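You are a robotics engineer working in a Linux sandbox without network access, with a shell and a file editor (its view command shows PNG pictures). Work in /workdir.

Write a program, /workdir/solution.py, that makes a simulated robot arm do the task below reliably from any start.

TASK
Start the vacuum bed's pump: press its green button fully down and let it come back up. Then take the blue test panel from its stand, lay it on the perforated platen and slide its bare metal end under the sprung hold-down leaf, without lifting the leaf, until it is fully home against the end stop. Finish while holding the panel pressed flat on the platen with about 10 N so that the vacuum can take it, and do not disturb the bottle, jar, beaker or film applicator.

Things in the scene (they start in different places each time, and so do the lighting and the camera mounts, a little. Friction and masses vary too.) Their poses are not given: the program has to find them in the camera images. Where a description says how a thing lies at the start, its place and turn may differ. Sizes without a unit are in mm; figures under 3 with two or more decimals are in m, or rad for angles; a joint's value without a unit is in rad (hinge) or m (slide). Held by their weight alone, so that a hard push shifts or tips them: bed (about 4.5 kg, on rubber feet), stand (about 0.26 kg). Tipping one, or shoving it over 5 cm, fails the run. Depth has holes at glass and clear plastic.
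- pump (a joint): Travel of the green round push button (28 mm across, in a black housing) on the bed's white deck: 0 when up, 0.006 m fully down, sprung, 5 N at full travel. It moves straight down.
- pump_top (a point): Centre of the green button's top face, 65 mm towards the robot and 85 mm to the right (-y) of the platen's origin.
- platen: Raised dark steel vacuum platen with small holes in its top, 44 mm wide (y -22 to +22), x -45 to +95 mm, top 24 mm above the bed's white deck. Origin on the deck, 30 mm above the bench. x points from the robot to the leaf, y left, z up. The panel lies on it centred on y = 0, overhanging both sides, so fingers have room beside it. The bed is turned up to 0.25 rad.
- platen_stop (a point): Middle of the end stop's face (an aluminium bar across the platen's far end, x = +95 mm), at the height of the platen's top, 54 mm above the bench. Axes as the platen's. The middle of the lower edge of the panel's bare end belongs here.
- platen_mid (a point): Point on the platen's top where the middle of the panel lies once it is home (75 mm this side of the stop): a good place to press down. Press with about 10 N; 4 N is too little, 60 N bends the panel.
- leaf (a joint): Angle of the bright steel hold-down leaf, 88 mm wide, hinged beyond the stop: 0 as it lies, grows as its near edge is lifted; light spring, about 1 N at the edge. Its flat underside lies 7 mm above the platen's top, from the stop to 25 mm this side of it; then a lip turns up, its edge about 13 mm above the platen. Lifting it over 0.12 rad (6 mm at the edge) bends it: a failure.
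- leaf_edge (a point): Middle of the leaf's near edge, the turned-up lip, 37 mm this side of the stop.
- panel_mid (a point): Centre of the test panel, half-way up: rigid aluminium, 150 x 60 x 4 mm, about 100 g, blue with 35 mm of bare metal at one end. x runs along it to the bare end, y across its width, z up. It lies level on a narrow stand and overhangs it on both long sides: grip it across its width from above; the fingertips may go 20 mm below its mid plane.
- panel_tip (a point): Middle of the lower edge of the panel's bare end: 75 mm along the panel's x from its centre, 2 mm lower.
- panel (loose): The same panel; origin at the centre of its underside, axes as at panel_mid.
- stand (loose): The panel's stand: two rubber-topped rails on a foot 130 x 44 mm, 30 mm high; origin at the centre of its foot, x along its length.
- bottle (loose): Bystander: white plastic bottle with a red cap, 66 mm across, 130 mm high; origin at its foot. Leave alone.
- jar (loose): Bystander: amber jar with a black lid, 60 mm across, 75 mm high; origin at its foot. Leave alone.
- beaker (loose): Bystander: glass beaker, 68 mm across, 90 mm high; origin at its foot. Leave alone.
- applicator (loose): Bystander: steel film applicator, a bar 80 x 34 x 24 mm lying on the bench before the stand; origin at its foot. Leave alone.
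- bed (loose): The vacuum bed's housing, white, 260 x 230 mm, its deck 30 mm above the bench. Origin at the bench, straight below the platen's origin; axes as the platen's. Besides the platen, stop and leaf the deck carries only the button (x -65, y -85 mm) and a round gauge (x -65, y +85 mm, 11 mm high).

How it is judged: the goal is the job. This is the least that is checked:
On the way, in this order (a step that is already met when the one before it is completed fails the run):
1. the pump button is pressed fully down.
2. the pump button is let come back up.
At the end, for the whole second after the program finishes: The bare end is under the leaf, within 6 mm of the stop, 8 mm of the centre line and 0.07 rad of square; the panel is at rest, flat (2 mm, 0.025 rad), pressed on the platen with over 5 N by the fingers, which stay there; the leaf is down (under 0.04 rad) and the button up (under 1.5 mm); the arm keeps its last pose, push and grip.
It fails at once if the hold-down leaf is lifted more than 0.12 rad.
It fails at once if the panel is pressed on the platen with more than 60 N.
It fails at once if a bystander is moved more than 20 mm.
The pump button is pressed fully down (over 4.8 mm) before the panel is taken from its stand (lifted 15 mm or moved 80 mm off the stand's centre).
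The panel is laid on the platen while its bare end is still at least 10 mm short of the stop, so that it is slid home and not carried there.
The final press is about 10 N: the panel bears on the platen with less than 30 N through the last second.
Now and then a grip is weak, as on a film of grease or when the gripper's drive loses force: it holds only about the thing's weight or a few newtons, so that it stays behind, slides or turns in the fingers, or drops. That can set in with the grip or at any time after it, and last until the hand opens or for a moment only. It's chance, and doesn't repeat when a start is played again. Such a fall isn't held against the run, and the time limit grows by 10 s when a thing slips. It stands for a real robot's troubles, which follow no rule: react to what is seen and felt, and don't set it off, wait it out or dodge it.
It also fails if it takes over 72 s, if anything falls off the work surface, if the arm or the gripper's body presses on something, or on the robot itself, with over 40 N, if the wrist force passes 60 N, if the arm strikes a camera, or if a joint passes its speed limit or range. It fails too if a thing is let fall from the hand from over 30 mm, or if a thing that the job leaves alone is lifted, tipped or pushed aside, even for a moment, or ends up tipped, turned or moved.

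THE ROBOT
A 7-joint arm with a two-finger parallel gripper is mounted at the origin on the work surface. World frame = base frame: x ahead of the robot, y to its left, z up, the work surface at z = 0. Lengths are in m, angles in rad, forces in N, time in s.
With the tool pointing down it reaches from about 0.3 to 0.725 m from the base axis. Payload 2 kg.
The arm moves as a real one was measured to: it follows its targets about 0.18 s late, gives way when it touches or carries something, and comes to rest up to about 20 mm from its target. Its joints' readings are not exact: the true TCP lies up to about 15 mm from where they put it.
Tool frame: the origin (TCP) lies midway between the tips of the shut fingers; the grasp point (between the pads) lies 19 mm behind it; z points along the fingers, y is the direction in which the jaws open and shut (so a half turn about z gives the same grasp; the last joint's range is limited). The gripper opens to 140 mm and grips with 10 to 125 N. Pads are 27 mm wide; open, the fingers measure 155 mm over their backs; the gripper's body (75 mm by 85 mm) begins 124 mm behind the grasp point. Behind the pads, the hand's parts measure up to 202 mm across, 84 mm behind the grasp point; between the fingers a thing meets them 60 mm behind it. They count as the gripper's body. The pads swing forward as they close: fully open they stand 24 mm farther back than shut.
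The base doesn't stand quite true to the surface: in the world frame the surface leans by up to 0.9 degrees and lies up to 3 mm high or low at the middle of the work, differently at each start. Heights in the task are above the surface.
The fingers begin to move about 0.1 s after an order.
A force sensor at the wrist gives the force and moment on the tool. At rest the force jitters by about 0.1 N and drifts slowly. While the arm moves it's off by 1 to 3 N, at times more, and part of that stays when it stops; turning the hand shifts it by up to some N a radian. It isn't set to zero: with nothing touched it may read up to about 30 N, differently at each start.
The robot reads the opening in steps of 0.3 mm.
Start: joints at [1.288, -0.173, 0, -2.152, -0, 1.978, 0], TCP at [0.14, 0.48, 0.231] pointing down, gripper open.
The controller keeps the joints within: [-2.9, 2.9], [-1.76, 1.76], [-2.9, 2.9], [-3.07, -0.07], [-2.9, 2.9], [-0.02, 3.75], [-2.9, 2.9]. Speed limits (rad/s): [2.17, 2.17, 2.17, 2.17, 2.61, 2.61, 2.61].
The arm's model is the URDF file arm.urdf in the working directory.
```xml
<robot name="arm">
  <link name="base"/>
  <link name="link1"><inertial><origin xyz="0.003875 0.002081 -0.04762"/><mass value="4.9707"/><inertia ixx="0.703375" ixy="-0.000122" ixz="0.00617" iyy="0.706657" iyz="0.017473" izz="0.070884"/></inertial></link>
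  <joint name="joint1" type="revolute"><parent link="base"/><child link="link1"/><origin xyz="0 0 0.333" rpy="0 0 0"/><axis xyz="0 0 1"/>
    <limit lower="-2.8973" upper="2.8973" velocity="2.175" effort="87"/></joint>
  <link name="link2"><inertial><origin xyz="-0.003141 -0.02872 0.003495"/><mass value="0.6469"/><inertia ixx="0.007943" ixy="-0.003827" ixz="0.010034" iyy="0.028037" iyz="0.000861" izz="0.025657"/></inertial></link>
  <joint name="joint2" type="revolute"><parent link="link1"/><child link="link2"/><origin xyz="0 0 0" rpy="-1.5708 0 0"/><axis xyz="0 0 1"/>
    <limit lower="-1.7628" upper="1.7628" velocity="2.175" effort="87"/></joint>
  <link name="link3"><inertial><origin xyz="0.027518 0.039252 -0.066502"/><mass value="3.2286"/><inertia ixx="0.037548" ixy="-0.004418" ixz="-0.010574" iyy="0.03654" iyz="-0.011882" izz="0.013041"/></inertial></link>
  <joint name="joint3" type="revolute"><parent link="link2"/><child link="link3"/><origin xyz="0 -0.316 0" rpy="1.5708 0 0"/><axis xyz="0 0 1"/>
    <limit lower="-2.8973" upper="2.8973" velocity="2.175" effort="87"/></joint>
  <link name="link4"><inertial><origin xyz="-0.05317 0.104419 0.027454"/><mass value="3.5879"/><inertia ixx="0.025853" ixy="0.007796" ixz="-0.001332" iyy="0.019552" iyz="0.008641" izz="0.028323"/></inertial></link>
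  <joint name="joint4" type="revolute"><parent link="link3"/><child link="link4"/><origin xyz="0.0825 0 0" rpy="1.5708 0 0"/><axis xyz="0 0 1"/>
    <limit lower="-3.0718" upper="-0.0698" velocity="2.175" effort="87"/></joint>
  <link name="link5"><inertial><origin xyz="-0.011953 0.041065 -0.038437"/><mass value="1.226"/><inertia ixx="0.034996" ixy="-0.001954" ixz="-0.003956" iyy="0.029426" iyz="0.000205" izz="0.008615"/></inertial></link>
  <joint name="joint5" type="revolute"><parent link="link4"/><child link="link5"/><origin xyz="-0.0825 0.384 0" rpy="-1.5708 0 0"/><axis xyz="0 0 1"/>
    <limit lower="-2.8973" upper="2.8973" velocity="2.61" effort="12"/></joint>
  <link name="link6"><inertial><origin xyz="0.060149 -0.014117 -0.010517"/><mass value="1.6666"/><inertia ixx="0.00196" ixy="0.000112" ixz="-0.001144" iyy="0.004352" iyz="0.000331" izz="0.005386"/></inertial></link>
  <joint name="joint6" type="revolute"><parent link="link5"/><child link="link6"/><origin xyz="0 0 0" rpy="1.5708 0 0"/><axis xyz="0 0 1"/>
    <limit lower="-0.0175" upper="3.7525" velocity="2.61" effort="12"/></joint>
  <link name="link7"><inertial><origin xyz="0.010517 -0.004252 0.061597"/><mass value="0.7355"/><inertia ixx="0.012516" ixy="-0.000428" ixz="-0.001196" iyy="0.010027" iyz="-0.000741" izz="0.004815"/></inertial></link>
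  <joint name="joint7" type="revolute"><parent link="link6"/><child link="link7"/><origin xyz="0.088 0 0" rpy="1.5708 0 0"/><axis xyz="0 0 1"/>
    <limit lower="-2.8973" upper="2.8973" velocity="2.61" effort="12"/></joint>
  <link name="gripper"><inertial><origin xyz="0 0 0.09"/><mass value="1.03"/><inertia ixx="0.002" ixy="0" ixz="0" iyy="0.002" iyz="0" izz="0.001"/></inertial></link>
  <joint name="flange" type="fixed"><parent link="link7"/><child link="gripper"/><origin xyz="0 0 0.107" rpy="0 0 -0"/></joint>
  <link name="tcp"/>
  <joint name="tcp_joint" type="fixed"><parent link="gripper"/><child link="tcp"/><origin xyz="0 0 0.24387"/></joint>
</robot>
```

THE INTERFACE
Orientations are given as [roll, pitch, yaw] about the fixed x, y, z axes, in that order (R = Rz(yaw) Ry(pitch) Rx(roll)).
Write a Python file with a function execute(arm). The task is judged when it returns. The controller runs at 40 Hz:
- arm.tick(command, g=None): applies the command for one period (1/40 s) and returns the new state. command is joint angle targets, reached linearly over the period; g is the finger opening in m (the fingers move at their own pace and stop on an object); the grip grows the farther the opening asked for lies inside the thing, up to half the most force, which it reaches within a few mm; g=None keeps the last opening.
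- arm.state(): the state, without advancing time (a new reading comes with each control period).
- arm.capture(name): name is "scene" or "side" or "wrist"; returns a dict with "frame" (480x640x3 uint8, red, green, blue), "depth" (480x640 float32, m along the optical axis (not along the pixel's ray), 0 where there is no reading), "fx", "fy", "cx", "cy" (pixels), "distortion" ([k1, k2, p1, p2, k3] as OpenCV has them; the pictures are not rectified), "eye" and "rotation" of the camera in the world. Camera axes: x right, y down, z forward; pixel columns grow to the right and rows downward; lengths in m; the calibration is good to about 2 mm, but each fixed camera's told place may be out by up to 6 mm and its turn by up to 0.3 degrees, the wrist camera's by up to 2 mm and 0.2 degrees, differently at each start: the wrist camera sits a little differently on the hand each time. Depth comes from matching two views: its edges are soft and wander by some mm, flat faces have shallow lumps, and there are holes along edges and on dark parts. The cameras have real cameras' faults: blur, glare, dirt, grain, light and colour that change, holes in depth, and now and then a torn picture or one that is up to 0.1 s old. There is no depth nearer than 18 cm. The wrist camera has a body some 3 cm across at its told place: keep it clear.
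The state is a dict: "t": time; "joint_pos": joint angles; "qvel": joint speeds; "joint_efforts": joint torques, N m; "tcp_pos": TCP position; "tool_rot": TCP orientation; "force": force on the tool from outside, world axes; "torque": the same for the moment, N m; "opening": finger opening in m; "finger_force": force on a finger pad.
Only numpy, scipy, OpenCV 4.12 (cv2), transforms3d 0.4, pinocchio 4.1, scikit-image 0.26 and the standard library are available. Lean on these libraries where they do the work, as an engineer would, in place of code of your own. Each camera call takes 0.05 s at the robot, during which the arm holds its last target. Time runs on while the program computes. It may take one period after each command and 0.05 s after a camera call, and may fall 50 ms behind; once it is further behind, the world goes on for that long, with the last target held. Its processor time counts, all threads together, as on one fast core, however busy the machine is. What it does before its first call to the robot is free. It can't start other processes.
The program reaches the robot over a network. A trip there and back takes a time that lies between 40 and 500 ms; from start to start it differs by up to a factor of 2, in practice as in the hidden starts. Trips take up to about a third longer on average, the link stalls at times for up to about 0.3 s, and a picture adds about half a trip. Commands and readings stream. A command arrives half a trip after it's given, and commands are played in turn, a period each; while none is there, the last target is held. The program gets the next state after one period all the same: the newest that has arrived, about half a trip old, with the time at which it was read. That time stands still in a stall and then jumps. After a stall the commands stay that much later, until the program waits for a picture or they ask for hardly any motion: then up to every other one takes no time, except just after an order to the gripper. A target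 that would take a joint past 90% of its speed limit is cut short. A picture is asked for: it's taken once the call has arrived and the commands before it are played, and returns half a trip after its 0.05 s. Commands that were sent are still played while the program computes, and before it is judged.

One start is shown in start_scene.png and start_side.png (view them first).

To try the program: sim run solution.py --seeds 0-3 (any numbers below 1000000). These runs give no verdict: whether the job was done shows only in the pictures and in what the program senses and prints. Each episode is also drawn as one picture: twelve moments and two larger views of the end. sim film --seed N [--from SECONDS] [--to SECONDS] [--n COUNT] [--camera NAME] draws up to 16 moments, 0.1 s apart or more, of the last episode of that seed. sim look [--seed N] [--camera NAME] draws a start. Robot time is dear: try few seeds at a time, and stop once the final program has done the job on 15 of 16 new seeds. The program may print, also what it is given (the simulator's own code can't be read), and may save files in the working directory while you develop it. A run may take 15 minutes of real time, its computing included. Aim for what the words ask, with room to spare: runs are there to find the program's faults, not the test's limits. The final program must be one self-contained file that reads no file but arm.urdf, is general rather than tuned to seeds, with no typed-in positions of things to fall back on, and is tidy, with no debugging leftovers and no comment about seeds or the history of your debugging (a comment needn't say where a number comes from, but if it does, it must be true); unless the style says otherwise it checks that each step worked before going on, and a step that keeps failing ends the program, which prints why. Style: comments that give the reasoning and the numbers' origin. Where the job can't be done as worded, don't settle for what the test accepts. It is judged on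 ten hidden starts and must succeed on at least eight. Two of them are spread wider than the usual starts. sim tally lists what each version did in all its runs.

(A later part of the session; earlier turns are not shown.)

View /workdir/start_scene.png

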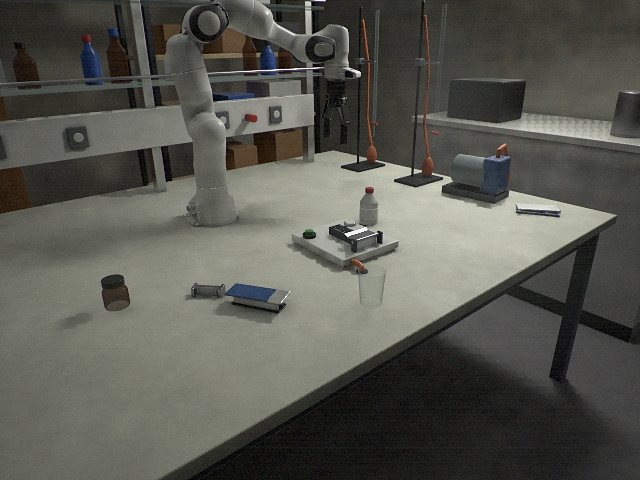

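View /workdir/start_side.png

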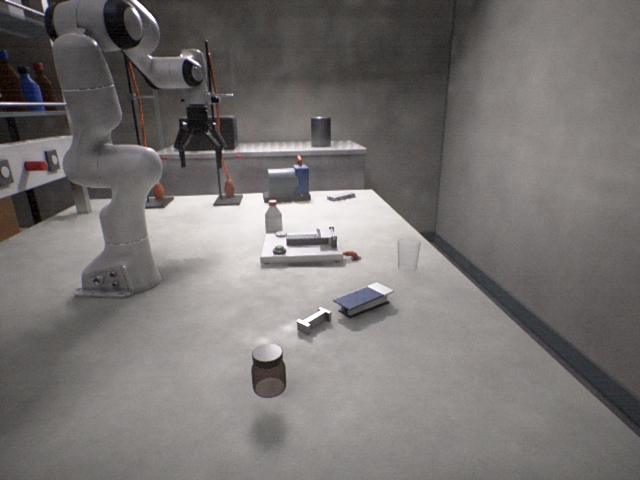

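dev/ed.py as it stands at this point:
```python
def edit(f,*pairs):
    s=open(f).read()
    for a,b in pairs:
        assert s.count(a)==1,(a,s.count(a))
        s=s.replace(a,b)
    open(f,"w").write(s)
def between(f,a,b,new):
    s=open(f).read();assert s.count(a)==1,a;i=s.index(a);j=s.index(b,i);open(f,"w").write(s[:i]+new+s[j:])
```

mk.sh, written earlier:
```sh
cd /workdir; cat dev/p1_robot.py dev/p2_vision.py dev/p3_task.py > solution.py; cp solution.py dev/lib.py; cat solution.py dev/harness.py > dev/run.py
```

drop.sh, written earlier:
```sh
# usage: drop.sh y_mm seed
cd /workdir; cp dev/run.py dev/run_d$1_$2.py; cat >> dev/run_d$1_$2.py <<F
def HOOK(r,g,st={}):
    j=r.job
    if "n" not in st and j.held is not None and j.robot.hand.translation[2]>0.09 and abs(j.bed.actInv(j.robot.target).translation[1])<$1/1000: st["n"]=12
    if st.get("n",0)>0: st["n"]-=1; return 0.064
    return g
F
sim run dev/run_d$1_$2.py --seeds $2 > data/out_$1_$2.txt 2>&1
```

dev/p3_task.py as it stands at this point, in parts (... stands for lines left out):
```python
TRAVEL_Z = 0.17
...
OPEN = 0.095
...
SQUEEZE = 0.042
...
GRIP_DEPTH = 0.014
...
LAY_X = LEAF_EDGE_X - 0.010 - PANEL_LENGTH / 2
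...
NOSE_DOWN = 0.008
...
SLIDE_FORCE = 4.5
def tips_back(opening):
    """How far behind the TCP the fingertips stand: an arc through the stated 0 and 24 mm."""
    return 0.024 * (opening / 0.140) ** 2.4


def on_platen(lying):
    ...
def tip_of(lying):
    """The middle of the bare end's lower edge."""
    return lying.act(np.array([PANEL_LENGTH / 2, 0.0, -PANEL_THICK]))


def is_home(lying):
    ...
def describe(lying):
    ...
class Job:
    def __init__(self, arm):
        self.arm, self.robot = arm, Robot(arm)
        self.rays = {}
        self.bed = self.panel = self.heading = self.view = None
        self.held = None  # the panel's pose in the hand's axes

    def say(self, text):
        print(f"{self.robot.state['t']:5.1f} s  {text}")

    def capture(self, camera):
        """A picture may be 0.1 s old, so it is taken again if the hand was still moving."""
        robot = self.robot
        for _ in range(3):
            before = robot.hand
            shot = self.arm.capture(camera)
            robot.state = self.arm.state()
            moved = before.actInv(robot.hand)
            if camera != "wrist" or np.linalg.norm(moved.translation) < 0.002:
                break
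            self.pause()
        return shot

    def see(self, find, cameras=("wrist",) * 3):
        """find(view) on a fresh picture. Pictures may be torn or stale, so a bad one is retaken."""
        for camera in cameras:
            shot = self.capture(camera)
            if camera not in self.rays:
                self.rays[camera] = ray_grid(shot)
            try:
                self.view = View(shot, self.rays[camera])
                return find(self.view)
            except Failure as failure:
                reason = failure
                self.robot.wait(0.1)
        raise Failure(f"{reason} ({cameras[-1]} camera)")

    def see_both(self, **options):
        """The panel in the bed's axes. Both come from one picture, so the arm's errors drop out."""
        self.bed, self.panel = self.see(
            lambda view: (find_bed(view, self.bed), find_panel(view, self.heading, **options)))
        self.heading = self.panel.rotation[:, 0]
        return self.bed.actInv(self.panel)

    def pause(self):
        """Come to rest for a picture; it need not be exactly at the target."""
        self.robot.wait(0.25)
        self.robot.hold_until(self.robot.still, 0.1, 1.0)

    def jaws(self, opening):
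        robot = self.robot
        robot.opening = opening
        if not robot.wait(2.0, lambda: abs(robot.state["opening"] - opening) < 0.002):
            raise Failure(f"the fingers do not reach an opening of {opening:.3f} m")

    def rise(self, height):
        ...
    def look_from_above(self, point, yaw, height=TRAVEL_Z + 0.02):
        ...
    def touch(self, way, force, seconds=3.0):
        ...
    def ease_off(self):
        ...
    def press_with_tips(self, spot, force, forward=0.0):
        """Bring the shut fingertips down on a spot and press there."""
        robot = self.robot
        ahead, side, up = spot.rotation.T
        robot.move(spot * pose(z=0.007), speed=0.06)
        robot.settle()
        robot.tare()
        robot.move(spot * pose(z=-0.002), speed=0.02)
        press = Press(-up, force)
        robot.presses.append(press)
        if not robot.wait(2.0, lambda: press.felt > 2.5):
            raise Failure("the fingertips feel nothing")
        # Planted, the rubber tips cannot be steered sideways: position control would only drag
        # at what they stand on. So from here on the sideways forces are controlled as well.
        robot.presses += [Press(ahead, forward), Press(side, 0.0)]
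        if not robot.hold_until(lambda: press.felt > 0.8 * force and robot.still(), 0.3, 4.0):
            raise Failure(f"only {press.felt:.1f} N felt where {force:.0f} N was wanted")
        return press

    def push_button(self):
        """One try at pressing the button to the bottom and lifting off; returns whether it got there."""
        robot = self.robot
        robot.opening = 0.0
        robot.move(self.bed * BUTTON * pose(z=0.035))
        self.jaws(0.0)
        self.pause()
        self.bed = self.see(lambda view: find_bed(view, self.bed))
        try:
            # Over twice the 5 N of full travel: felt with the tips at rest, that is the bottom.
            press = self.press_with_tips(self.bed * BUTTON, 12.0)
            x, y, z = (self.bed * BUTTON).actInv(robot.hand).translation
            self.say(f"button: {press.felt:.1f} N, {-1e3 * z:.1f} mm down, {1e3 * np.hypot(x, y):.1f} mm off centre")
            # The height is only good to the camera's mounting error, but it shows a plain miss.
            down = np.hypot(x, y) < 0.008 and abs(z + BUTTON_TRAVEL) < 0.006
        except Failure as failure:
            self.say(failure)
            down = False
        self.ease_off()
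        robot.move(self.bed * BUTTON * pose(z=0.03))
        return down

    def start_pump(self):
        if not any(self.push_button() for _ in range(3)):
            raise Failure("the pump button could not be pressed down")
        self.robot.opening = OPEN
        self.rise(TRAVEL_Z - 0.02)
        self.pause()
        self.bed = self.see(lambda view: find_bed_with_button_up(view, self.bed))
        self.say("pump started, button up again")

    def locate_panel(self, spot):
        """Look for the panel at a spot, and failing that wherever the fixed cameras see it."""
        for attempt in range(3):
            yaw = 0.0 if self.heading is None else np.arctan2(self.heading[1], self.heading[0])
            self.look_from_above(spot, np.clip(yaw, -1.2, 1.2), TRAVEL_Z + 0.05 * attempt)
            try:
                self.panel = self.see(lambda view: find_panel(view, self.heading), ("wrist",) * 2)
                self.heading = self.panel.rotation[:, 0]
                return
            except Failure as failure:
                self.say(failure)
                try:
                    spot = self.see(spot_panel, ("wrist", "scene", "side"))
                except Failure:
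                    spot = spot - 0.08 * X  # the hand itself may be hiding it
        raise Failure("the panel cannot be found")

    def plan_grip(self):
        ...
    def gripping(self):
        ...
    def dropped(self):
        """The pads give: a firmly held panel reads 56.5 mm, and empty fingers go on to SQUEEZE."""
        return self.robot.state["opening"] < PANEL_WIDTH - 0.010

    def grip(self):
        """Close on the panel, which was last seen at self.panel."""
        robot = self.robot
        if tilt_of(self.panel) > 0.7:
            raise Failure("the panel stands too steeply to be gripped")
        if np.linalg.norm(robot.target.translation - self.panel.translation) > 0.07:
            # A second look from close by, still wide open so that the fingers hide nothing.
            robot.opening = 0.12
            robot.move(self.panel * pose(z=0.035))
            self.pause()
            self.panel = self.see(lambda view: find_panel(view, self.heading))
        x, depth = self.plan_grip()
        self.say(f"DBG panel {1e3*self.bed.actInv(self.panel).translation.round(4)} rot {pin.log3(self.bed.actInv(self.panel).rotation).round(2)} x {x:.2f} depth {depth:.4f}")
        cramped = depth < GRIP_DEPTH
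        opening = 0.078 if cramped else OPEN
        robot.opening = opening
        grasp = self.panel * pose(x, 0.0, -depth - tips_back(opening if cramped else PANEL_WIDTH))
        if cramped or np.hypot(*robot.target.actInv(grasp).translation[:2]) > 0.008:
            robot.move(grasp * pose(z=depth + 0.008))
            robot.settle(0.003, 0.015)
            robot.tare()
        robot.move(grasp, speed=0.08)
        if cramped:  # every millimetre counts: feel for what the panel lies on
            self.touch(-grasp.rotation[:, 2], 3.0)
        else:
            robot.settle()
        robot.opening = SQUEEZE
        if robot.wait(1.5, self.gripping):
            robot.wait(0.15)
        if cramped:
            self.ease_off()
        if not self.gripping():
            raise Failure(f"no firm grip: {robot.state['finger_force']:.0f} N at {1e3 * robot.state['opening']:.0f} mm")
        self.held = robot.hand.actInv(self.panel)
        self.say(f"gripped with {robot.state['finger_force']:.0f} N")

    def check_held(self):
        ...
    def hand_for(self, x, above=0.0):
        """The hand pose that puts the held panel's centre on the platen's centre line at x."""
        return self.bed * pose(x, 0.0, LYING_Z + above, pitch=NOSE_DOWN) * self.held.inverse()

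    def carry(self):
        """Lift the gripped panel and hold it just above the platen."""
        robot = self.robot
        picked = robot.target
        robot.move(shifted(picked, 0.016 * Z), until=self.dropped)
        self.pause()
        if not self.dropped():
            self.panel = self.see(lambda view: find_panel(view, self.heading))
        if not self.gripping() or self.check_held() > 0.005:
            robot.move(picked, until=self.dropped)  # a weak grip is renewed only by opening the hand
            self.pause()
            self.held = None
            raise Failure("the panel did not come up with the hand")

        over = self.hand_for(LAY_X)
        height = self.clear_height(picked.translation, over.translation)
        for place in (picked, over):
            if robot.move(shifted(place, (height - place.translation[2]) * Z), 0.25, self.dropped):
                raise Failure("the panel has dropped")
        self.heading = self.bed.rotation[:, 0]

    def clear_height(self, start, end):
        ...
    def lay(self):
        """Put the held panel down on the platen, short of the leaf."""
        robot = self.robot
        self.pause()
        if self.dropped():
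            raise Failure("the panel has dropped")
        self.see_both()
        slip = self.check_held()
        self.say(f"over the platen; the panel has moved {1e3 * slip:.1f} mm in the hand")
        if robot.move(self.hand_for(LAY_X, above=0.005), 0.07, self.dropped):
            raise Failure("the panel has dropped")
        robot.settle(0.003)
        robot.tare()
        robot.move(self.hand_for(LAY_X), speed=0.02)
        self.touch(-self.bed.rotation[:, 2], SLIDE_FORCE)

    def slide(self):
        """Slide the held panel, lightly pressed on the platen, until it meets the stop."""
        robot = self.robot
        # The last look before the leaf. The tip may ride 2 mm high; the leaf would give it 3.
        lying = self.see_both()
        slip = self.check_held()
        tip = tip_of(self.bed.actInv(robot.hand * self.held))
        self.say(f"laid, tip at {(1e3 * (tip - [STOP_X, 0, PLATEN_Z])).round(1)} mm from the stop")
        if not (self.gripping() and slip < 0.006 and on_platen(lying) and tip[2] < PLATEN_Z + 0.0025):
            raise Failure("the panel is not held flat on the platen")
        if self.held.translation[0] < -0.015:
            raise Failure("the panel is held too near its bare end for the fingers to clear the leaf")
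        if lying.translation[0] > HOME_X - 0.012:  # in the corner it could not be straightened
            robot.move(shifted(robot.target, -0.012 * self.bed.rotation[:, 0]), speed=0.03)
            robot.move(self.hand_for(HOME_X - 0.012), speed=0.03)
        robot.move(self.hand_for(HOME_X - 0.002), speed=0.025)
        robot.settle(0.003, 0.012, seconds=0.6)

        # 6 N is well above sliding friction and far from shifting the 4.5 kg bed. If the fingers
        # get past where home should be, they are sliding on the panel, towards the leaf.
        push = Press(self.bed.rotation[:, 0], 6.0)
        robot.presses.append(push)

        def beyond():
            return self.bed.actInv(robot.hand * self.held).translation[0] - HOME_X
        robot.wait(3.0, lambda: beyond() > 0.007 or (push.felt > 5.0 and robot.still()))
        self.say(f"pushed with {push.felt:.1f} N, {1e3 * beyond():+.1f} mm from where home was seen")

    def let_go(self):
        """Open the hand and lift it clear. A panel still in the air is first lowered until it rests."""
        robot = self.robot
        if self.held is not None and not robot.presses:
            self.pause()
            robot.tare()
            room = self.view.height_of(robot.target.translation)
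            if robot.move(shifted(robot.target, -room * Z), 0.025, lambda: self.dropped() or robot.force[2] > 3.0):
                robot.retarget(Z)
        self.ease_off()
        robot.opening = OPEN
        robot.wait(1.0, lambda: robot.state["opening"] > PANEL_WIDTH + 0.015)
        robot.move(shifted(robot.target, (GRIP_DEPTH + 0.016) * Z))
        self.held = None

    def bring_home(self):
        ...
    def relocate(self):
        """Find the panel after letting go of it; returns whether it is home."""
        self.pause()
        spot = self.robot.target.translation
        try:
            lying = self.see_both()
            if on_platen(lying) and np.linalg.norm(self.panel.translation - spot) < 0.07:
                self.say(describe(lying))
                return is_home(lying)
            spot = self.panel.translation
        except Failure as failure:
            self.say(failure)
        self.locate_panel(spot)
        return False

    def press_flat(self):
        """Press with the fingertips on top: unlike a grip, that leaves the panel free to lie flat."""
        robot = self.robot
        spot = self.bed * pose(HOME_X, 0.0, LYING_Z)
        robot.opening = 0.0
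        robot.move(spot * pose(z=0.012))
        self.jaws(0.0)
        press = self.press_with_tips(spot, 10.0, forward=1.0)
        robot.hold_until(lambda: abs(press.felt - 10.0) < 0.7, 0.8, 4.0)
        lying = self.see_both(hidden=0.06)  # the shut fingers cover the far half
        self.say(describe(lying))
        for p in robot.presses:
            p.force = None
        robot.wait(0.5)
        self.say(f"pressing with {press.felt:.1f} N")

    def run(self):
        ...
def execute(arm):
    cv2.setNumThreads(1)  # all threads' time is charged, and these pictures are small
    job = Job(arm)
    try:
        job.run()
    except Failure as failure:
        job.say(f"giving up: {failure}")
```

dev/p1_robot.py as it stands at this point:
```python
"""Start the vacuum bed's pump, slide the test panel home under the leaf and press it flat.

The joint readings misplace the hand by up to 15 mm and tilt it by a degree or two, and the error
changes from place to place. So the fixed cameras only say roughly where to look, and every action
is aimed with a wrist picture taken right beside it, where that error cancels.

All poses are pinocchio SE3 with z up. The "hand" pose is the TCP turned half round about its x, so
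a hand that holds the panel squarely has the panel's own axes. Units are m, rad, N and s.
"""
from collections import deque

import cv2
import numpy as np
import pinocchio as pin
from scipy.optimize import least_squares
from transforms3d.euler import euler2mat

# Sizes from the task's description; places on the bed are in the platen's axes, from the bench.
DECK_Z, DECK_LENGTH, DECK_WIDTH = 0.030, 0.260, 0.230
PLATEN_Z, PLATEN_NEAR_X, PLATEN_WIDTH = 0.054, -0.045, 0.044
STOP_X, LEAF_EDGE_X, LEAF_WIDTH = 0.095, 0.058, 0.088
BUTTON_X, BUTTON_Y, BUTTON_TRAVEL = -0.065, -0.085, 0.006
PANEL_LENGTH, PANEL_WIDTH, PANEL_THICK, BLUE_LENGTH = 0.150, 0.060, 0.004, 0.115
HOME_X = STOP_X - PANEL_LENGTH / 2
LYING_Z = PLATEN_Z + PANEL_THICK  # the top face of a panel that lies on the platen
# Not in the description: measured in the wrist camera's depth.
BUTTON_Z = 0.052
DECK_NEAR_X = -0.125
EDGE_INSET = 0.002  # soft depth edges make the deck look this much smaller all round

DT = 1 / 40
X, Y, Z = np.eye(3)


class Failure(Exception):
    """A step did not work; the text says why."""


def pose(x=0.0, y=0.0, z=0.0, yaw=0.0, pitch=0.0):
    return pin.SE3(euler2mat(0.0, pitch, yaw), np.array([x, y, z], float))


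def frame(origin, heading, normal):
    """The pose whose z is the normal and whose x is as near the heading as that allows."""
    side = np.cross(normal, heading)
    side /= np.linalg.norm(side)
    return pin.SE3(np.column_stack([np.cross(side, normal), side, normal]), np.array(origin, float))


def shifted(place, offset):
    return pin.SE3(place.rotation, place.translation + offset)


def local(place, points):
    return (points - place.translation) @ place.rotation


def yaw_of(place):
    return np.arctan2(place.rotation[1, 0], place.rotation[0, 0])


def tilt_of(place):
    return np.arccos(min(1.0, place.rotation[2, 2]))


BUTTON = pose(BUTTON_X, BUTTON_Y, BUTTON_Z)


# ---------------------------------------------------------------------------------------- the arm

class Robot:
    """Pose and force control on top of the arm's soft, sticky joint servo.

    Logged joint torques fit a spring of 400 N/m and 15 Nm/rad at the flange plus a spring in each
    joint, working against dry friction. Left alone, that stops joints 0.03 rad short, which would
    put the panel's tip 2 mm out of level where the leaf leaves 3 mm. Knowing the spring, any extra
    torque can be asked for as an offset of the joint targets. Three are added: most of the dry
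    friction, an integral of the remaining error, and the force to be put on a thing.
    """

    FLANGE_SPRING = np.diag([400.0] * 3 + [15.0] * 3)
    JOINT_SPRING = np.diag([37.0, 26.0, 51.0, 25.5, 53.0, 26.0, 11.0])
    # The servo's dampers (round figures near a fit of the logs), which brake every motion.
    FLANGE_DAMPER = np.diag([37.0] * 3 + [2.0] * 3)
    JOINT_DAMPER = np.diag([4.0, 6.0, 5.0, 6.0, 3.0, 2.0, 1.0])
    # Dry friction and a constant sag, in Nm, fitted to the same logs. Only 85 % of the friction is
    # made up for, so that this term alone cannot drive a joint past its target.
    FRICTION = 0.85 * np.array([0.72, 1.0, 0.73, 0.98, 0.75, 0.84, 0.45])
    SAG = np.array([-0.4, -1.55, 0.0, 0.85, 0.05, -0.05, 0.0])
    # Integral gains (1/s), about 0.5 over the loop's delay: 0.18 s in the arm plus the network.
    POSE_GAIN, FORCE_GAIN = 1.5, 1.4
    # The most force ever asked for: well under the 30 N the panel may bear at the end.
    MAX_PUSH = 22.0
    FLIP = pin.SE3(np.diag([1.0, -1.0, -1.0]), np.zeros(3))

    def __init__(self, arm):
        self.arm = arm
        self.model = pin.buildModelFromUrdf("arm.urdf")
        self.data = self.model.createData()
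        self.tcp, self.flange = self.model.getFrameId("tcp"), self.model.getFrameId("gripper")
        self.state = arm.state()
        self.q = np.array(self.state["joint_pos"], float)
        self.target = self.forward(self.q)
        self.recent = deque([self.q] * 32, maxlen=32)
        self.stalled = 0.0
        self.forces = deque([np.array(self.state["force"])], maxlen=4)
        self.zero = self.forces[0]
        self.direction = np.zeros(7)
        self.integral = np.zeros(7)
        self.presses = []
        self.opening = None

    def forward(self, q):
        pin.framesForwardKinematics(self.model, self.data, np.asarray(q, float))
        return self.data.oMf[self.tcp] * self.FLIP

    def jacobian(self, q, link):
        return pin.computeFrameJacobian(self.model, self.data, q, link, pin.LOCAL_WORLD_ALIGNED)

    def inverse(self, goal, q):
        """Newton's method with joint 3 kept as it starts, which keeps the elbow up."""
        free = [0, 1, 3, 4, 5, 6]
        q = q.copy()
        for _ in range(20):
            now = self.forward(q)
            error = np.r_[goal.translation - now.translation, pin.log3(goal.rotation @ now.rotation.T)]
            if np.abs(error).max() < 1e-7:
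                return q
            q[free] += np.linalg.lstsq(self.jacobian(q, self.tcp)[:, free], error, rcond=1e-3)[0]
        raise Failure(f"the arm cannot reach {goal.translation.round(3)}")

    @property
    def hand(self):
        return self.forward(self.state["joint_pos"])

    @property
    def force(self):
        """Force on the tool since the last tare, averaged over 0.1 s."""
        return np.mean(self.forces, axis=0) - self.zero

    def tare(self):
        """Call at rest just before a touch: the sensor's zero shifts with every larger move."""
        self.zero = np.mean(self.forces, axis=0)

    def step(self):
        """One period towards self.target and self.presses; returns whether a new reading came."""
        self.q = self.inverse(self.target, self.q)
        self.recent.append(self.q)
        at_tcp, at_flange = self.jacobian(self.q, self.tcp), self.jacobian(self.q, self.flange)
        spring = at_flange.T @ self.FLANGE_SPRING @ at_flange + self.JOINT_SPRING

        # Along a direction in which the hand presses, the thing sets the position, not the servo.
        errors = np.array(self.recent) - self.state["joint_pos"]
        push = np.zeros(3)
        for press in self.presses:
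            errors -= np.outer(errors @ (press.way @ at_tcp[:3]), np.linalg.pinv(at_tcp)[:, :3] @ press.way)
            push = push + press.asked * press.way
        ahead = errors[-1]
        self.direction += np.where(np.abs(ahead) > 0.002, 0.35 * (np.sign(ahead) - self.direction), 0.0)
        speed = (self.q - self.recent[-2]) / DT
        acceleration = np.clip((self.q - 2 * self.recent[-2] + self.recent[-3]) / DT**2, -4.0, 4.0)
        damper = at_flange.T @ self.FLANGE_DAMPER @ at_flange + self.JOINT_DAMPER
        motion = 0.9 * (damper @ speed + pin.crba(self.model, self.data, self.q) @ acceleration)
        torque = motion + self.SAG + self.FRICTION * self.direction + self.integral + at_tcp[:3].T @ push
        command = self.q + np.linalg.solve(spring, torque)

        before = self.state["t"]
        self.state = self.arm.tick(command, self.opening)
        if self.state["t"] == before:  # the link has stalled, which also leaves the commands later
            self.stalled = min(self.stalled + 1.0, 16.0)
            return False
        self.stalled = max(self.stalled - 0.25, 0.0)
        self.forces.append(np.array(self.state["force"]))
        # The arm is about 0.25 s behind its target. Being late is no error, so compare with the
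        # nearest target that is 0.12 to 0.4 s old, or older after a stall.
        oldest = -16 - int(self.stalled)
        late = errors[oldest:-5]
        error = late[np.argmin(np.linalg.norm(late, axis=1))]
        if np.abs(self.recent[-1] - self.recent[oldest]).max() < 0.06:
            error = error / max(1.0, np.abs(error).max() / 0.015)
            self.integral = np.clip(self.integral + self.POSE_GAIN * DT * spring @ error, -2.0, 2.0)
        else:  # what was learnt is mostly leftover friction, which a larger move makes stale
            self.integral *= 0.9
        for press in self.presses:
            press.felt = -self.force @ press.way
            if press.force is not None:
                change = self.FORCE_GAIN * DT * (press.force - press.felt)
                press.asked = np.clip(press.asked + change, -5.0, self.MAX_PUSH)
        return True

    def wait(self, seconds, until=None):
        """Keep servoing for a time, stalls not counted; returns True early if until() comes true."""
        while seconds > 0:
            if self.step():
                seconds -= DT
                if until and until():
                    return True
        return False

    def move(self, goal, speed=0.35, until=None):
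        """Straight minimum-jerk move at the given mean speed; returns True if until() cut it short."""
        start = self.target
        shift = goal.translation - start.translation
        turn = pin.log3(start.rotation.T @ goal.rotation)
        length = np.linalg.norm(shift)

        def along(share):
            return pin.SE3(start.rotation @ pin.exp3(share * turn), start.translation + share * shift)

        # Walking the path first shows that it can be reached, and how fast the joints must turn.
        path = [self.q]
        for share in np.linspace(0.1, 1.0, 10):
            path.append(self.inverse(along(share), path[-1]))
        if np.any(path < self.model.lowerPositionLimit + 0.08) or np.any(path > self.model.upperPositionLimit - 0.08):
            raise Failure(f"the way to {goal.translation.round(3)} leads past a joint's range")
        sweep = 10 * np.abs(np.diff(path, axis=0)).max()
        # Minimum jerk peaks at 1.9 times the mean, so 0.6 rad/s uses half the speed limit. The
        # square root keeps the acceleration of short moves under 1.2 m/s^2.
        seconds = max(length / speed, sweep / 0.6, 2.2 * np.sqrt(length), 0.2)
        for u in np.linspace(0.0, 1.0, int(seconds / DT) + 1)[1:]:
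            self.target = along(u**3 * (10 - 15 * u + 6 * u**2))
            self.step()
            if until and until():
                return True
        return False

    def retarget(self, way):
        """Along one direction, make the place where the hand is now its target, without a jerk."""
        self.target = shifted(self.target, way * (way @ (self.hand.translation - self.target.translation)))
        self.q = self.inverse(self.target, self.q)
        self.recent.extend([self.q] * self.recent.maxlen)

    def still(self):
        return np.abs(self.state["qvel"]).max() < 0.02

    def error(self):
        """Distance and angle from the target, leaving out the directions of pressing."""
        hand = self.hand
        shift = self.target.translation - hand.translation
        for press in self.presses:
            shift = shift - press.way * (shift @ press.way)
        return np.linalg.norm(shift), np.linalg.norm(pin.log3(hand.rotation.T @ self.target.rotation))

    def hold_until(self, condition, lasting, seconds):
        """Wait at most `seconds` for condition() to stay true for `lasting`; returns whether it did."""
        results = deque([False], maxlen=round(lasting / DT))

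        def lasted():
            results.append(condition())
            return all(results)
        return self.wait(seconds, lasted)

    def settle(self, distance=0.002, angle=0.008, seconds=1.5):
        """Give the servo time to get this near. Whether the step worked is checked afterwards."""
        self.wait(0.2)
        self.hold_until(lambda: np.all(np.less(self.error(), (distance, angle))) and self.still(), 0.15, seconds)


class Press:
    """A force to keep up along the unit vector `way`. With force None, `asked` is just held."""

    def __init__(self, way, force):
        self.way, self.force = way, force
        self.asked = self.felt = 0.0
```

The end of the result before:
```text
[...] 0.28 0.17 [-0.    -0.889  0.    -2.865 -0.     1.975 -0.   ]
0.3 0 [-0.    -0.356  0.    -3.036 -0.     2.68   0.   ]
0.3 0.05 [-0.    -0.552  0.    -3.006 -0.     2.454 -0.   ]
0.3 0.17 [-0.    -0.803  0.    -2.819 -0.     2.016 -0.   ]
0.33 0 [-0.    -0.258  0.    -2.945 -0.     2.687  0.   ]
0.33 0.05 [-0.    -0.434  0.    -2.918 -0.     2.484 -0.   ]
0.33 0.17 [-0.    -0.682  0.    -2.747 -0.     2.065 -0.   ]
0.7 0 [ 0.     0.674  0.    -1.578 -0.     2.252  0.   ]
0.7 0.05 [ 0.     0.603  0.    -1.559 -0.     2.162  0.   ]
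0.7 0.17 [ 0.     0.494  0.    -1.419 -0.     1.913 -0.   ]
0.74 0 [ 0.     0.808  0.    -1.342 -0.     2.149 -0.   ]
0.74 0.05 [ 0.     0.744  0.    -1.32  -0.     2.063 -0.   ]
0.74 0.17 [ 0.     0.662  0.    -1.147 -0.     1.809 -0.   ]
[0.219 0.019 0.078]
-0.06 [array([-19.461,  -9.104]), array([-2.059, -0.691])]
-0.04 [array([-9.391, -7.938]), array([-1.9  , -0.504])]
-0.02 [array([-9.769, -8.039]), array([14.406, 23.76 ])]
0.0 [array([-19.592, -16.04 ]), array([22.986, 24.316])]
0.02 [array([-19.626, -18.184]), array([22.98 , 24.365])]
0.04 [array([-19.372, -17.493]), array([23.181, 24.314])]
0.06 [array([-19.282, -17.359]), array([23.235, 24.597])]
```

```bash
cd /workdir; export OPENBLAS_NUM_THREADS=1; python3 - <<'E'
import sys,pickle;sys.path.insert(0,"dev")
from lib import *
log,caps=pickle.load(open("data/r24782.pkl","rb"))
c=caps[1] if caps[1]["name"]=="wrist" else caps[2];v=View(c,ray_grid(c));b=find_bed(v)
for xs in [(.055,.07),(.07,.09),(.09,.1),(.1,.11),(.11,.12),(.12,.14)]:
    z=v.patch(b,xs,(-.06,.06));print(xs,np.percentile(z[z<.12],[50,99.5]).round(4))
E
cat > dev/p3_task.py <<'E'


# ---------------------------------------------------------------------------------------- the job

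# TCP height for crossing the bench; the tallest bystander is the 130 mm bottle.
TRAVEL_Z = 0.17
# Jaws for coming down on the panel: 17 mm spare on each side, and narrower than the open hand.
OPEN = 0.095
# Far enough inside the panel's width for the full grip, and to show at once when it is gone.
SQUEEZE = 0.042
# The tips stop this far under the panel's top: well inside the 20 mm allowed, and 14 mm clear of
# the deck when the panel lies on the platen.
GRIP_DEPTH = 0.014
# The panel is laid with its tip 10 mm short of the leaf's lip. Its centre is then 18 mm in from
# the platen's near end, so it would stay there even if let go.
LAY_X = LEAF_EDGE_X - 0.010 - PANEL_LENGTH / 2
# The panel is held a trifle nose-down: then its tip is what touches, and cannot be too high.
NOSE_DOWN = 0.008
# Keeps the panel down while it slides, although the arm's friction makes it vary by 2 N or so.
SLIDE_FORCE = 4.5
FINAL_FORCE = 10.0
# A firm grip seats the panel by up to about 3 mm; more than this is a slip.
SLIP = 0.005


def tips_back(opening):
    """How far behind the TCP the fingertips stand: an arc through the stated 0 and 24 mm."""
    return 0.024 * (opening / 0.140) ** 2.4


def tip_of(panel):
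    """The middle of the bare end's lower edge."""
    return panel.act(np.array([PANEL_LENGTH / 2, 0.0, -PANEL_THICK]))


# In the next four functions `lying` is the panel's pose in the bed's axes.

def on_platen(lying):
    """Flat on the platen, roughly along it, and with room for a finger on either side."""
    x, y, z = lying.translation
    return (abs(z - LYING_Z) < 0.004 and tilt_of(lying) < 0.06 and abs(yaw_of(lying)) < 0.5
            and x > PLATEN_NEAR_X - 0.005 and abs(y) < PLATEN_WIDTH / 2 - 0.004)


def under_leaf(lying):
    x, y, z = tip_of(lying)
    return (LEAF_EDGE_X - 0.005 < x < STOP_X + 0.01 and abs(y) < (LEAF_WIDTH + PANEL_WIDTH) / 2
            and z < PLATEN_Z + 0.006)


def is_home(lying):
    """A little over half the tolerances asked for, which leaves the rest for measuring error."""
    x, y, _ = tip_of(lying)
    return (on_platen(lying) and tilt_of(lying) < 0.015
            and abs(x - STOP_X) < 0.0035 and abs(y) < 0.005 and abs(yaw_of(lying)) < 0.04)


def describe(lying):
    x, y, z = 1e3 * (tip_of(lying) - [STOP_X, 0.0, PLATEN_Z])
    return (f"tip at x {x:+.1f}, y {y:+.1f}, z {z:+.1f} mm from the stop, "
            f"turned {yaw_of(lying):+.3f}, tilted {tilt_of(lying):.3f} rad")


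class Job:
    def __init__(self, arm):
        self.arm, self.robot = arm, Robot(arm)
        self.rays = {}  # per camera
        self.view = None  # the last picture
        self.tall = None  # x and y of the points seen on tall bystanders
        self.bed = self.panel = None  # as last seen
        self.heading = None  # where the panel's bare end points; a fall hardly turns it round
        self.held = None  # the panel's pose in the hand's axes

    def say(self, text):
        print(f"{self.robot.state['t']:5.1f} s  {text}")

    # ---- looking

    def capture(self, camera):
        """A picture may be 0.1 s old, so it is taken again if the hand was still moving."""
        robot = self.robot
        for _ in range(3):
            before = robot.hand
            shot = self.arm.capture(camera)
            robot.state = self.arm.state()
            if camera != "wrist" or np.linalg.norm(robot.hand.translation - before.translation) < 0.002:
                break
            robot.pause()
        return shot

    def see(self, find, cameras=("wrist",) * 3):
        """find(view) on a fresh picture. Pictures may be torn, so one that makes no sense is retaken."""
        for camera in cameras:
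            shot = self.capture(camera)
            if camera not in self.rays:
                self.rays[camera] = ray_grid(shot)
            try:
                self.view = View(shot, self.rays[camera])
                return find(self.view)
            except Failure as failure:
                reason = failure
                self.robot.wait(0.1)
        raise Failure(f"{reason} ({cameras[-1]} camera)")

    def see_panel(self):
        self.panel = self.see(lambda view: find_panel(view, self.heading))
        self.heading = self.panel.rotation[:, 0]

    def see_both(self, **options):
        """The panel in the bed's axes. Both come from one picture, so the arm's errors drop out."""
        self.bed, self.panel = self.see(
            lambda view: (find_bed(view, self.bed), find_panel(view, self.heading, **options)))
        self.heading = self.panel.rotation[:, 0]
        return self.bed.actInv(self.panel)

    def look_from_above(self, point, yaw, height):
        self.robot.opening = 0.14  # open fingers hide the least
        self.rise(TRAVEL_Z - 0.02)
        # Things at the edge of the arm's reach are still in the picture from further in.
        radius = np.hypot(*point[:2])
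        x, y = point[:2] * np.clip(radius, 0.32, 0.66) / radius
        self.robot.move(pose(x, y, height, yaw), speed=0.4)
        self.robot.pause()

    def locate_panel(self, spot):
        """Look down on the panel at a spot; if it is not there, ask the other cameras and go higher."""
        for height in TRAVEL_Z + np.array([0.0, 0.05, 0.10]):
            yaw = 0.0 if self.heading is None else np.arctan2(self.heading[1], self.heading[0])
            self.look_from_above(spot, np.clip(yaw, -1.2, 1.2), height)
            try:
                return self.see_panel()
            except Failure as failure:
                self.say(failure)
            try:
                spot = self.see(spot_panel, ("wrist", "scene", "side"))
            except Failure:
                spot = spot - 0.08 * X  # the hand itself may be hiding it
        raise Failure("the panel cannot be found")

    # ---- small moves

    def rise(self, height):
        lack = height - self.robot.target.translation[2]
        if lack > 0.002:
            self.robot.move(shifted(self.robot.target, lack * Z))

    def shut_above(self, spot, height):
        robot = self.robot
        robot.opening = 0.0
        robot.move(spot * pose(z=height))
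        if not robot.wait(2.0, lambda: robot.state["opening"] < 0.002):
            raise Failure("the fingers do not shut")

    def touch(self, way, force, enough=None):
        """Start pressing, and wait until `enough` (by default most) of the force is felt."""
        press = Press(way, force)
        self.robot.presses.append(press)
        if not self.robot.wait(3.0, lambda: press.felt > (enough or 0.7 * force)):
            raise Failure(f"only {press.felt:.1f} N felt where {force:.0f} N was wanted")
        return press

    def plant_tips(self, spot, force):
        """Bring the shut fingertips gently down on a spot, and start pressing there."""
        robot = self.robot
        robot.move(spot * pose(z=0.007), speed=0.06)
        robot.settle()
        robot.tare()
        robot.move(spot * pose(z=-0.002), speed=0.02)
        return self.touch(-spot.rotation[:, 2], force, enough=2.5)

    def press_with_tips(self, spot, force, forward=0.0):
        """Press on a spot with the shut fingertips until the force is there and they are at rest."""
        robot = self.robot
        press = self.plant_tips(spot, force)
        # Planted, the rubber tips cannot be steered sideways: position control would only drag
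        # at what they stand on. So from here on the sideways forces are controlled as well.
        robot.presses += [Press(spot.rotation[:, 0], forward), Press(spot.rotation[:, 1], 0.0)]
        if not robot.hold_until(lambda: press.felt > 0.8 * force and robot.still(), 0.3, 4.0):
            raise Failure(f"only {press.felt:.1f} N felt where {force:.0f} N was wanted")
        return press

    # ---- the pump

    def push_button(self):
        """One try at pressing the button to the bottom and lifting off; returns whether it got there."""
        robot = self.robot
        self.shut_above(self.bed * BUTTON, 0.035)
        robot.pause()
        self.bed = self.see(lambda view: find_bed(view, self.bed))
        button = self.bed * BUTTON
        try:
            # Over twice the 5 N of full travel: felt with the tips at rest, that is the bottom.
            press = self.press_with_tips(button, 12.0)
            x, y, z = 1e3 * button.actInv(robot.hand).translation
            self.say(f"button: {press.felt:.1f} N, {-z:.1f} mm down, {np.hypot(x, y):.1f} mm off centre")
            # The height is only good to the camera's mounting error, but it shows a plain miss.
            down = np.hypot(x, y) < 8.0 and abs(z + 1e3 * BUTTON_TRAVEL) < 6.0
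        except Failure as failure:
            self.say(failure)
            down = False
        robot.ease_off()
        robot.move(button * pose(z=0.03))
        return down

    def start_pump(self):
        if not any(self.push_button() for _ in range(3)):
            raise Failure("the pump button could not be pressed down")
        self.robot.opening = OPEN
        self.rise(TRAVEL_Z - 0.02)
        self.robot.pause()
        self.bed = self.see(lambda view: find_bed_with_button_up(view, self.bed))
        self.say("pump started, button up again")

    # ---- taking the panel

    def dropped(self):
        """The pads give: a firmly held panel reads 56.5 mm, and empty fingers go on to SQUEEZE."""
        return self.robot.state["opening"] < PANEL_WIDTH - 0.010

    def gripping(self):
        state = self.robot.state
        return not self.dropped() and state["opening"] < PANEL_WIDTH + 0.004 and state["finger_force"] > 15.0

    def approach(self):
        """Come close above the panel and look again, with the fingers wide so that they hide nothing."""
        if self.panel.rotation[2, 2] < np.cos(0.7):
            raise Failure("the panel stands too steeply to be gripped")
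        self.robot.opening = 0.12
        self.robot.move(self.panel * pose(z=0.035))
        self.robot.pause()
        self.see_panel()

    def floors_beside(self, place, xs):
        """How high things stand, in the axes of `place`, where the left and right fingertip would go."""
        sides = [self.view.patch(place, xs, ys) for ys in ((0.035, 0.054), (-0.054, -0.035))]
        return [np.percentile(z, 90) if len(z) > 10 else -np.inf for z in sides]

    def plan_grip(self):
        """Where along the panel to grip, and how far below its top the fingertips have room there.

        The middle is best, as the weight then cannot turn it in the fingers. A fallen panel may
        have something beside it, so other places are scored too: 20 mm off costs as much as 1 mm
        less depth, and depth counts up to twice the panel's thickness.
        """
        depths = {x: min(GRIP_DEPTH, -max(self.floors_beside(self.panel, (x - 0.018, x + 0.018))))
                  for x in np.linspace(-0.06, 0.06, 13)}
        x = max(depths, key=lambda x: min(depths[x], 2 * PANEL_THICK) - abs(x) / 20)
        return x, depths[x]

    def drag_clear(self):
        """Draw a fallen panel away from what it lies against, with the shut fingertips on top of it."""
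        self.say("no room for the fingers: dragging the panel clear")
        spot = frame(self.panel.translation, self.heading, self.view.up)
        left, right = self.floors_beside(spot, (-0.05, 0.05))
        self.shut_above(spot, 0.035)
        self.plant_tips(spot, 5.0)
        self.robot.wait(0.3)
        self.robot.move(self.robot.target * pose(y=0.04 if right > left else -0.04), speed=0.03)
        self.robot.pause()
        self.robot.ease_off()
        self.robot.move(shifted(self.robot.target, 0.015 * Z))

    def grip(self, x, depth):
        """Close on the panel at x along it, with the fingertips `depth` below its top."""
        robot = self.robot
        cramped = depth < GRIP_DEPTH
        robot.opening = PANEL_WIDTH + 0.018 if cramped else OPEN
        grasp = self.panel * pose(x, 0.0, -depth - tips_back(robot.opening if cramped else PANEL_WIDTH))
        if cramped or np.hypot(*robot.target.actInv(grasp).translation[:2]) > 0.008:
            robot.move(grasp * pose(z=depth + 0.008))
            robot.settle(0.003, 0.015)
            robot.tare()
        robot.move(grasp, speed=0.03 if cramped else 0.08)
        if cramped:  # every millimetre counts: feel for what the panel lies on
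            self.touch(-grasp.rotation[:, 2], 3.0)
        else:
            robot.settle()
        robot.opening = SQUEEZE
        firm = robot.hold_until(self.gripping, 0.15, 1.5)
        if cramped:
            robot.ease_off()
        reading = f"{robot.state['finger_force']:.0f} N at {1e3 * robot.state['opening']:.1f} mm"
        if not firm:
            raise Failure(f"no firm grip: {reading}")
        self.held = robot.hand.actInv(self.panel)
        self.say(f"gripped: {reading}")

    def update_held(self):
        """Take self.held from the panel as just seen; returns how far its tip had moved in the hand."""
        before, self.held = self.held, self.robot.hand.actInv(self.panel)
        return np.linalg.norm(tip_of(self.held) - tip_of(before))

    # ---- placing it

    def hand_for(self, x, above=0.0):
        """The hand pose that puts the held panel's centre on the platen's centre line at x."""
        return self.bed * pose(x, 0.0, LYING_Z + above, pitch=NOSE_DOWN) * self.held.inverse()

    def move_held(self, goal, speed):
        if self.robot.move(goal, speed, until=self.dropped):
            raise Failure("the panel has dropped")

    def lift(self):
        """Raise the panel a little and see that it came along; if not, it is still where it lay."""
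        robot = self.robot
        picked = robot.target
        self.move_held(shifted(picked, 0.016 * Z), 0.05)
        robot.pause()
        if not self.dropped():
            self.see_panel()
        if not self.gripping() or self.update_held() > SLIP:
            self.move_held(picked, 0.05)
            robot.pause()
            self.held = None
            raise Failure("the grip is weak: the panel was put back")

    def tall_thing_between(self, start, end):
        """Whether the bottle was seen within half the panel's length plus 25 mm of a straight way."""
        start, way = start[:2], (end - start)[:2]
        along = np.clip((self.tall - start) @ way / max(way @ way, 1e-6), 0.0, 1.0)
        return (np.linalg.norm(self.tall - start - np.outer(along, way), axis=1) < 0.10).sum() > 10

    def carry(self):
        """Bring the panel over the platen, as low as is safe: then a dropped panel stays where it falls."""
        start, over = self.robot.target, self.hand_for(LAY_X, above=0.032)
        if self.tall_thing_between(start.translation, over.translation):
            way = [shifted(place, (TRAVEL_Z - place.translation[2]) * Z) for place in (start, over)]
        else:  # sloping down from 115 mm, it clears the 90 mm beaker anywhere short of the bed
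            way = [shifted(start, (0.115 - self.view.height_of(start.translation)) * Z)]
        for goal in way + [over]:
            self.move_held(goal, 0.25)
        self.heading = self.bed.rotation[:, 0]

    def lay(self):
        """Put the held panel down on the platen, short of the leaf, however it now sits in the hand."""
        robot = self.robot
        robot.pause()
        self.see_both()
        self.say(f"over the platen; the panel has moved {1e3 * self.update_held():.1f} mm in the hand")
        self.move_held(self.hand_for(LAY_X, above=0.005), 0.05)
        robot.settle(0.003)
        robot.tare()
        self.move_held(self.hand_for(LAY_X), 0.02)

    def slide(self):
        """Slide the held panel, lightly pressed on the platen, until it meets the stop."""
        robot = self.robot
        ahead, _, up = self.bed.rotation.T
        self.touch(-up, SLIDE_FORCE)
        robot.hold_until(robot.still, 0.1, 1.0)
        # The last look before the leaf, whose underside leaves the tip 3 mm.
        lying = self.see_both()
        self.say(f"laid: {describe(lying)}")
        if not self.gripping() or self.update_held() > SLIP:
            raise Failure("the grip is weak: the panel has slipped")
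        if not on_platen(lying) or tip_of(lying)[2] > PLATEN_Z + 0.002:
            raise Failure("the panel is not flat on the platen")
        if self.held.translation[0] < -0.015:
            raise Failure("the panel is held too near its bare end for the fingers to clear the leaf")
        if lying.translation[0] > HOME_X - 0.012:  # against the stop it could not be straightened
            self.move_held(shifted(robot.target, -0.012 * ahead), 0.025)
            self.move_held(self.hand_for(HOME_X - 0.012), 0.025)
        self.move_held(self.hand_for(HOME_X - 0.002), 0.025)
        robot.settle(0.003, 0.012, seconds=0.6)

        # 6 N is well above sliding friction and far from shifting the 4.5 kg bed. If the fingers
        # get well past where home should be, they are sliding on the panel, towards the leaf.
        push = Press(ahead, 6.0)
        robot.presses.append(push)

        def beyond():
            return self.bed.actInv(robot.hand * self.held).translation[0] - HOME_X
        robot.wait(3.0, lambda: beyond() > 0.007 or (push.felt > 5.0 and robot.still()))
        self.say(f"pushed with {push.felt:.1f} N, the hand {1e3 * beyond():+.1f} mm from home")

    def let_go(self):
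        """Open the hand and lift it clear. A panel still in the air is first lowered until it rests."""
        robot = self.robot
        if self.held is not None and not robot.presses and not self.dropped():
            robot.pause()
            robot.tare()
            room = self.view.height_of(robot.target.translation)
            robot.move(shifted(robot.target, -room * Z), 0.025, lambda: self.dropped() or robot.force[2] > 3.0)
            robot.retarget(Z)
        robot.ease_off()
        self.held = None
        robot.opening = OPEN
        robot.wait(1.0, lambda: robot.state["opening"] > PANEL_WIDTH + 0.015)
        robot.move(shifted(robot.target, (GRIP_DEPTH + 0.016) * Z))

    def bring_home(self):
        """One try at getting the panel from wherever it lies to the stop."""
        robot = self.robot
        if np.linalg.norm(robot.target.translation - self.panel.translation) > 0.07:
            self.approach()
        lying = self.bed.actInv(self.panel)
        if on_platen(lying):
            self.grip(0.0, GRIP_DEPTH)
            robot.tare()
            return self.slide()
        x, depth = self.plan_grip()
        if depth < PANEL_THICK / 2:
            return self.drag_clear()
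        self.grip(x, depth)
        if under_leaf(lying):  # lifting it here would lift the leaf
            back = LEAF_EDGE_X - 0.02 - tip_of(lying)[0]
            self.move_held(shifted(robot.target, back * self.bed.rotation[:, 0]), 0.04)
        self.lift()
        self.carry()
        self.lay()
        self.slide()

    def relocate(self):
        """Find the panel after letting go of it; returns whether it is home."""
        self.robot.pause()
        spot = self.robot.target.translation
        try:
            lying = self.see_both()
        except Failure:  # it lies away from the bed, or outside this close view
            self.locate_panel(spot)
            return False
        if on_platen(lying) and np.linalg.norm(self.panel.translation - spot) < 0.07:
            self.say(f"let go: {describe(lying)}")
            return is_home(lying)
        self.locate_panel(self.panel.translation)
        return False

    def press_flat(self):
        """Press with the fingertips on top: unlike a grip, that leaves the panel free to lie flat."""
        robot = self.robot
        spot = self.bed * pose(HOME_X, 0.0, LYING_Z)
        self.shut_above(spot, 0.012)
        # 1 N towards the stop, so that whatever sideways force is left cannot draw the panel out.
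        press = self.press_with_tips(spot, FINAL_FORCE, forward=1.0)
        robot.hold_until(lambda: abs(press.felt - FINAL_FORCE) < 1.2, 0.7, 3.0)
        robot.freeze_presses()
        lying = self.see_both(hidden=0.06)  # the shut fingers cover the far half
        robot.wait(0.3)
        self.say(f"pressing with {press.felt:.1f} N: {describe(lying)}")
        if not is_home(lying) or abs(press.felt - FINAL_FORCE) > 3.0:
            raise Failure("the panel is not pressed home as it should be")

    def run(self):
        fixed = ("scene", "side") * 2
        panel_spot = self.see(spot_panel, fixed)
        bed_spot = self.see(spot_bed, fixed)
        view = self.view
        self.tall = view.points[view.near & (view.height > 0.095) & (view.height < 0.15)][:, :2]
        self.look_from_above(bed_spot - 0.03 * X, 0.0, TRAVEL_Z + 0.02)
        self.bed = self.see(find_bed_with_button_up)
        self.start_pump()

        # Whatever goes wrong with the panel, the remedy is the same: let go, which also renews a
        # weak grip, see where it lies, and go on from there.
        self.locate_panel(panel_spot)
        home = False
        for _ in range(7):
            try:
                if home:
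                    self.press_flat()
                    return self.say("done")
                self.bring_home()
            except Failure as failure:
                self.say(failure)
            self.let_go()
            home = self.relocate()
        raise Failure("the panel could not be brought home and pressed")


def execute(arm):
    cv2.setNumThreads(1)  # all threads' time is charged, and these pictures are small
    job = Job(arm)
    try:
        job.run()
    except Failure as failure:
        job.say(f"giving up: {failure}")
E
python3 - <<'E'
import sys;sys.path.insert(0,"dev")
from ed import *
edit("dev/p1_robot.py",('''    def still(self):''','''    def freeze_presses(self):
        for press in self.presses:
            press.force = None

    def ease_off(self):
        """End all pressing over 0.25 s, and stay where it has brought the hand."""
        self.freeze_presses()
        for press in self.presses:
            self.retarget(press.way)
        for share in np.linspace(0.9, 0.0, 10) if self.presses else ():
            for press in self.presses:
                press.asked *= share
            self.step()
        self.presses = []

    def still(self):'''),
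('''    def settle(''','''    def pause(self):
        """Come to rest, not necessarily at the target."""
        self.wait(0.25)
        self.hold_until(self.still, 0.1, 1.0)

    def settle('''),
('''        if np.any(path < self.model.lowerPositionLimit + 0.08) or np.any(path > self.model.upperPositionLimit - 0.08):
''','''        if min((path - self.model.lowerPositionLimit).min(), (self.model.upperPositionLimit - path).min()) < 0.04:
'''))
E
sh dev/mk.sh; rm data/out_*; sh dev/drop.sh 240 6 & sh dev/drop.sh 320 8 & sh dev/drop.sh 85 9 & sh dev/drop.sh 10 10 & wait; tail -n 40 data/out_*
```

```text
(0.055, 0.07) [0.0543 0.0691]
(0.07, 0.09) [0.0629 0.0651]
(0.09, 0.1) [0.063  0.0648]
(0.1, 0.11) [0.0631 0.0688]
(0.11, 0.12) [0.0652 0.0692]
(0.12, 0.14) [0.0507 0.0613]
==> data/out_10_10.txt <==
seed 10: ran (31.21 s, 0.17 s of it while the program computed)
  peaks (forces smoothed over 0.04 s; joint_speed as a share of its limit): {'wrist_N': 12.95, 'joint_speed': 0.54}
  printed:
      7.6 s  button: 12.2 N, 6.4 mm down, 1.8 mm off centre
      9.3 s  pump started, button up again
     14.7 s  gripped: 64 N at 56.5 mm
     18.5 s  over the platen; the panel has moved 1.0 mm in the hand
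     20.7 s  laid: tip at x -46.6, y -1.0, z +0.3 mm from the stop, turned +0.000, tilted 0.001 rad
     24.1 s  pushed with 5.1 N, the hand +1.2 mm from home
     25.5 s  let go: tip at x +0.9, y +1.5, z +0.2 mm from the stop, turned +0.011, tilted 0.001 rad
     29.8 s  pressing with 9.8 N: tip at x +0.6, y +0.6, z +0.3 mm from the stop, turned +0.000, tilted 0.001 rad
     29.8 s  done
    log 24782 cpu 4.8
seed 10 drawn, picture: /workdir/pics/film_16_10.png
1 run

==> data/out_240_6.txt <==
seed 6: stopped at 72.00 s: out of time (72.0 s, 0.5 s of it while the program computed)
  peaks (forces smoothed over 0.04 s; joint_speed as a share of its limit): {'wrist_N': 15.69, 'joint_speed': 0.47}
  printed:
      6.9 s  button: 11.7 N, 9.3 mm down, 2.9 mm off centre
      8.6 s  pump started, button up again
     13.5 s  gripped: 63 N at 56.5 mm
     16.7 s  the panel has dropped
     21.7 s  no room for the fingers: dragging the panel clear
     34.1 s  gripped: 67 N at 55.7 mm
     35.6 s  the grip is weak: the panel was put back
     43.0 s  gripped: 68 N at 55.7 mm
     44.9 s  the grip is weak: the panel was put back
     52.1 s  gripped: 66 N at 55.7 mm
     54.5 s  the grip is weak: the panel was put back
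     61.5 s  gripped: 68 N at 55.7 mm
     63.3 s  the grip is weak: the panel was put back
     70.8 s  gripped: 67 N at 55.7 mm
seed 6 drawn, picture: /workdir/pics/film_15_6.png
1 run

==> data/out_320_8.txt <==
seed 8: ran (49.88 s, 0.17 s of it while the program computed)
  peaks (forces smoothed over 0.04 s; joint_speed as a share of its limit): {'wrist_N': 15.43, 'joint_speed': 0.49}
  printed:
      6.7 s  button: 11.5 N, 8.8 mm down, 3.5 mm off centre
      8.4 s  pump started, button up again
     13.4 s  gripped: 63 N at 56.5 mm
     16.1 s  the panel has dropped
     24.0 s  gripped: 67 N at 55.7 mm
     25.6 s  the grip is weak: the panel was put back
     33.6 s  gripped: 28 N at 58.1 mm
     36.8 s  over the platen; the panel has moved 0.7 mm in the hand
     39.0 s  laid: tip at x -46.3, y -0.7, z -0.0 mm from the stop, turned +0.001, tilted 0.000 rad
     42.4 s  pushed with 2.4 N, the hand +7.0 mm from home
     44.1 s  let go: tip at x +0.7, y +0.9, z +0.0 mm from the stop, turned +0.000, tilted 0.001 rad
     48.5 s  pressing with 10.1 N: tip at x +1.0, y +0.5, z +0.0 mm from the stop, turned -0.002, tilted 0.001 rad
     48.5 s  done
    log 40074 cpu 7.8
seed 8 drawn, picture: /workdir/pics/film_17_8.png
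1 run

==> data/out_85_9.txt <==
seed 9: stopped at 75.83 s: the program stopped with an error, or used up its computing time (75.83 s, 0.47 s of it while the program computed)
  peaks (forces smoothed over 0.04 s; joint_speed as a share of its limit): {'wrist_N': 17.86, 'joint_speed': 0.52}
  printed:
    Traceback (most recent call last):
      File "/workdir/dev/run_d85_9.py", line 997, in execute
        pickle.dump((r.log,r.caps),open("data/r%s.pkl"%tag,"wb"))
        ~~~~~~~~~~~^^^^^^^^^^^^^^^^^^^^^^^^^^^^^^^^^^^^^^^^^^^^^^
    OSError: [Errno 27] File too large
      8.8 s  button: 10.9 N, 7.9 mm down, 0.3 mm off centre
     10.5 s  pump started, button up again
     15.6 s  gripped: 63 N at 56.5 mm
     18.5 s  the panel has dropped
     22.5 s  no room for the fingers: dragging the panel clear
     37.0 s  gripped: 66 N at 55.7 mm
     38.7 s  the grip is weak: the panel was put back
     45.5 s  gripped: 66 N at 55.7 mm
     47.0 s  the grip is weak: the panel was put back
     53.9 s  gripped: 64 N at 55.7 mm
     55.3 s  the grip is weak: the panel was put back
     62.7 s  gripped: 67 N at 55.7 mm
     64.3 s  the grip is weak: the panel was put back
     71.5 s  gripped: 65 N at 55.7 mm
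     73.0 s  the grip is weak: the panel was put back
     75.8 s  giving up: the panel could not be brought home and pressed
    log 49427 cpu 12.2
seed 9 drawn, picture: /workdir/pics/film_18_9.png
1 run
```

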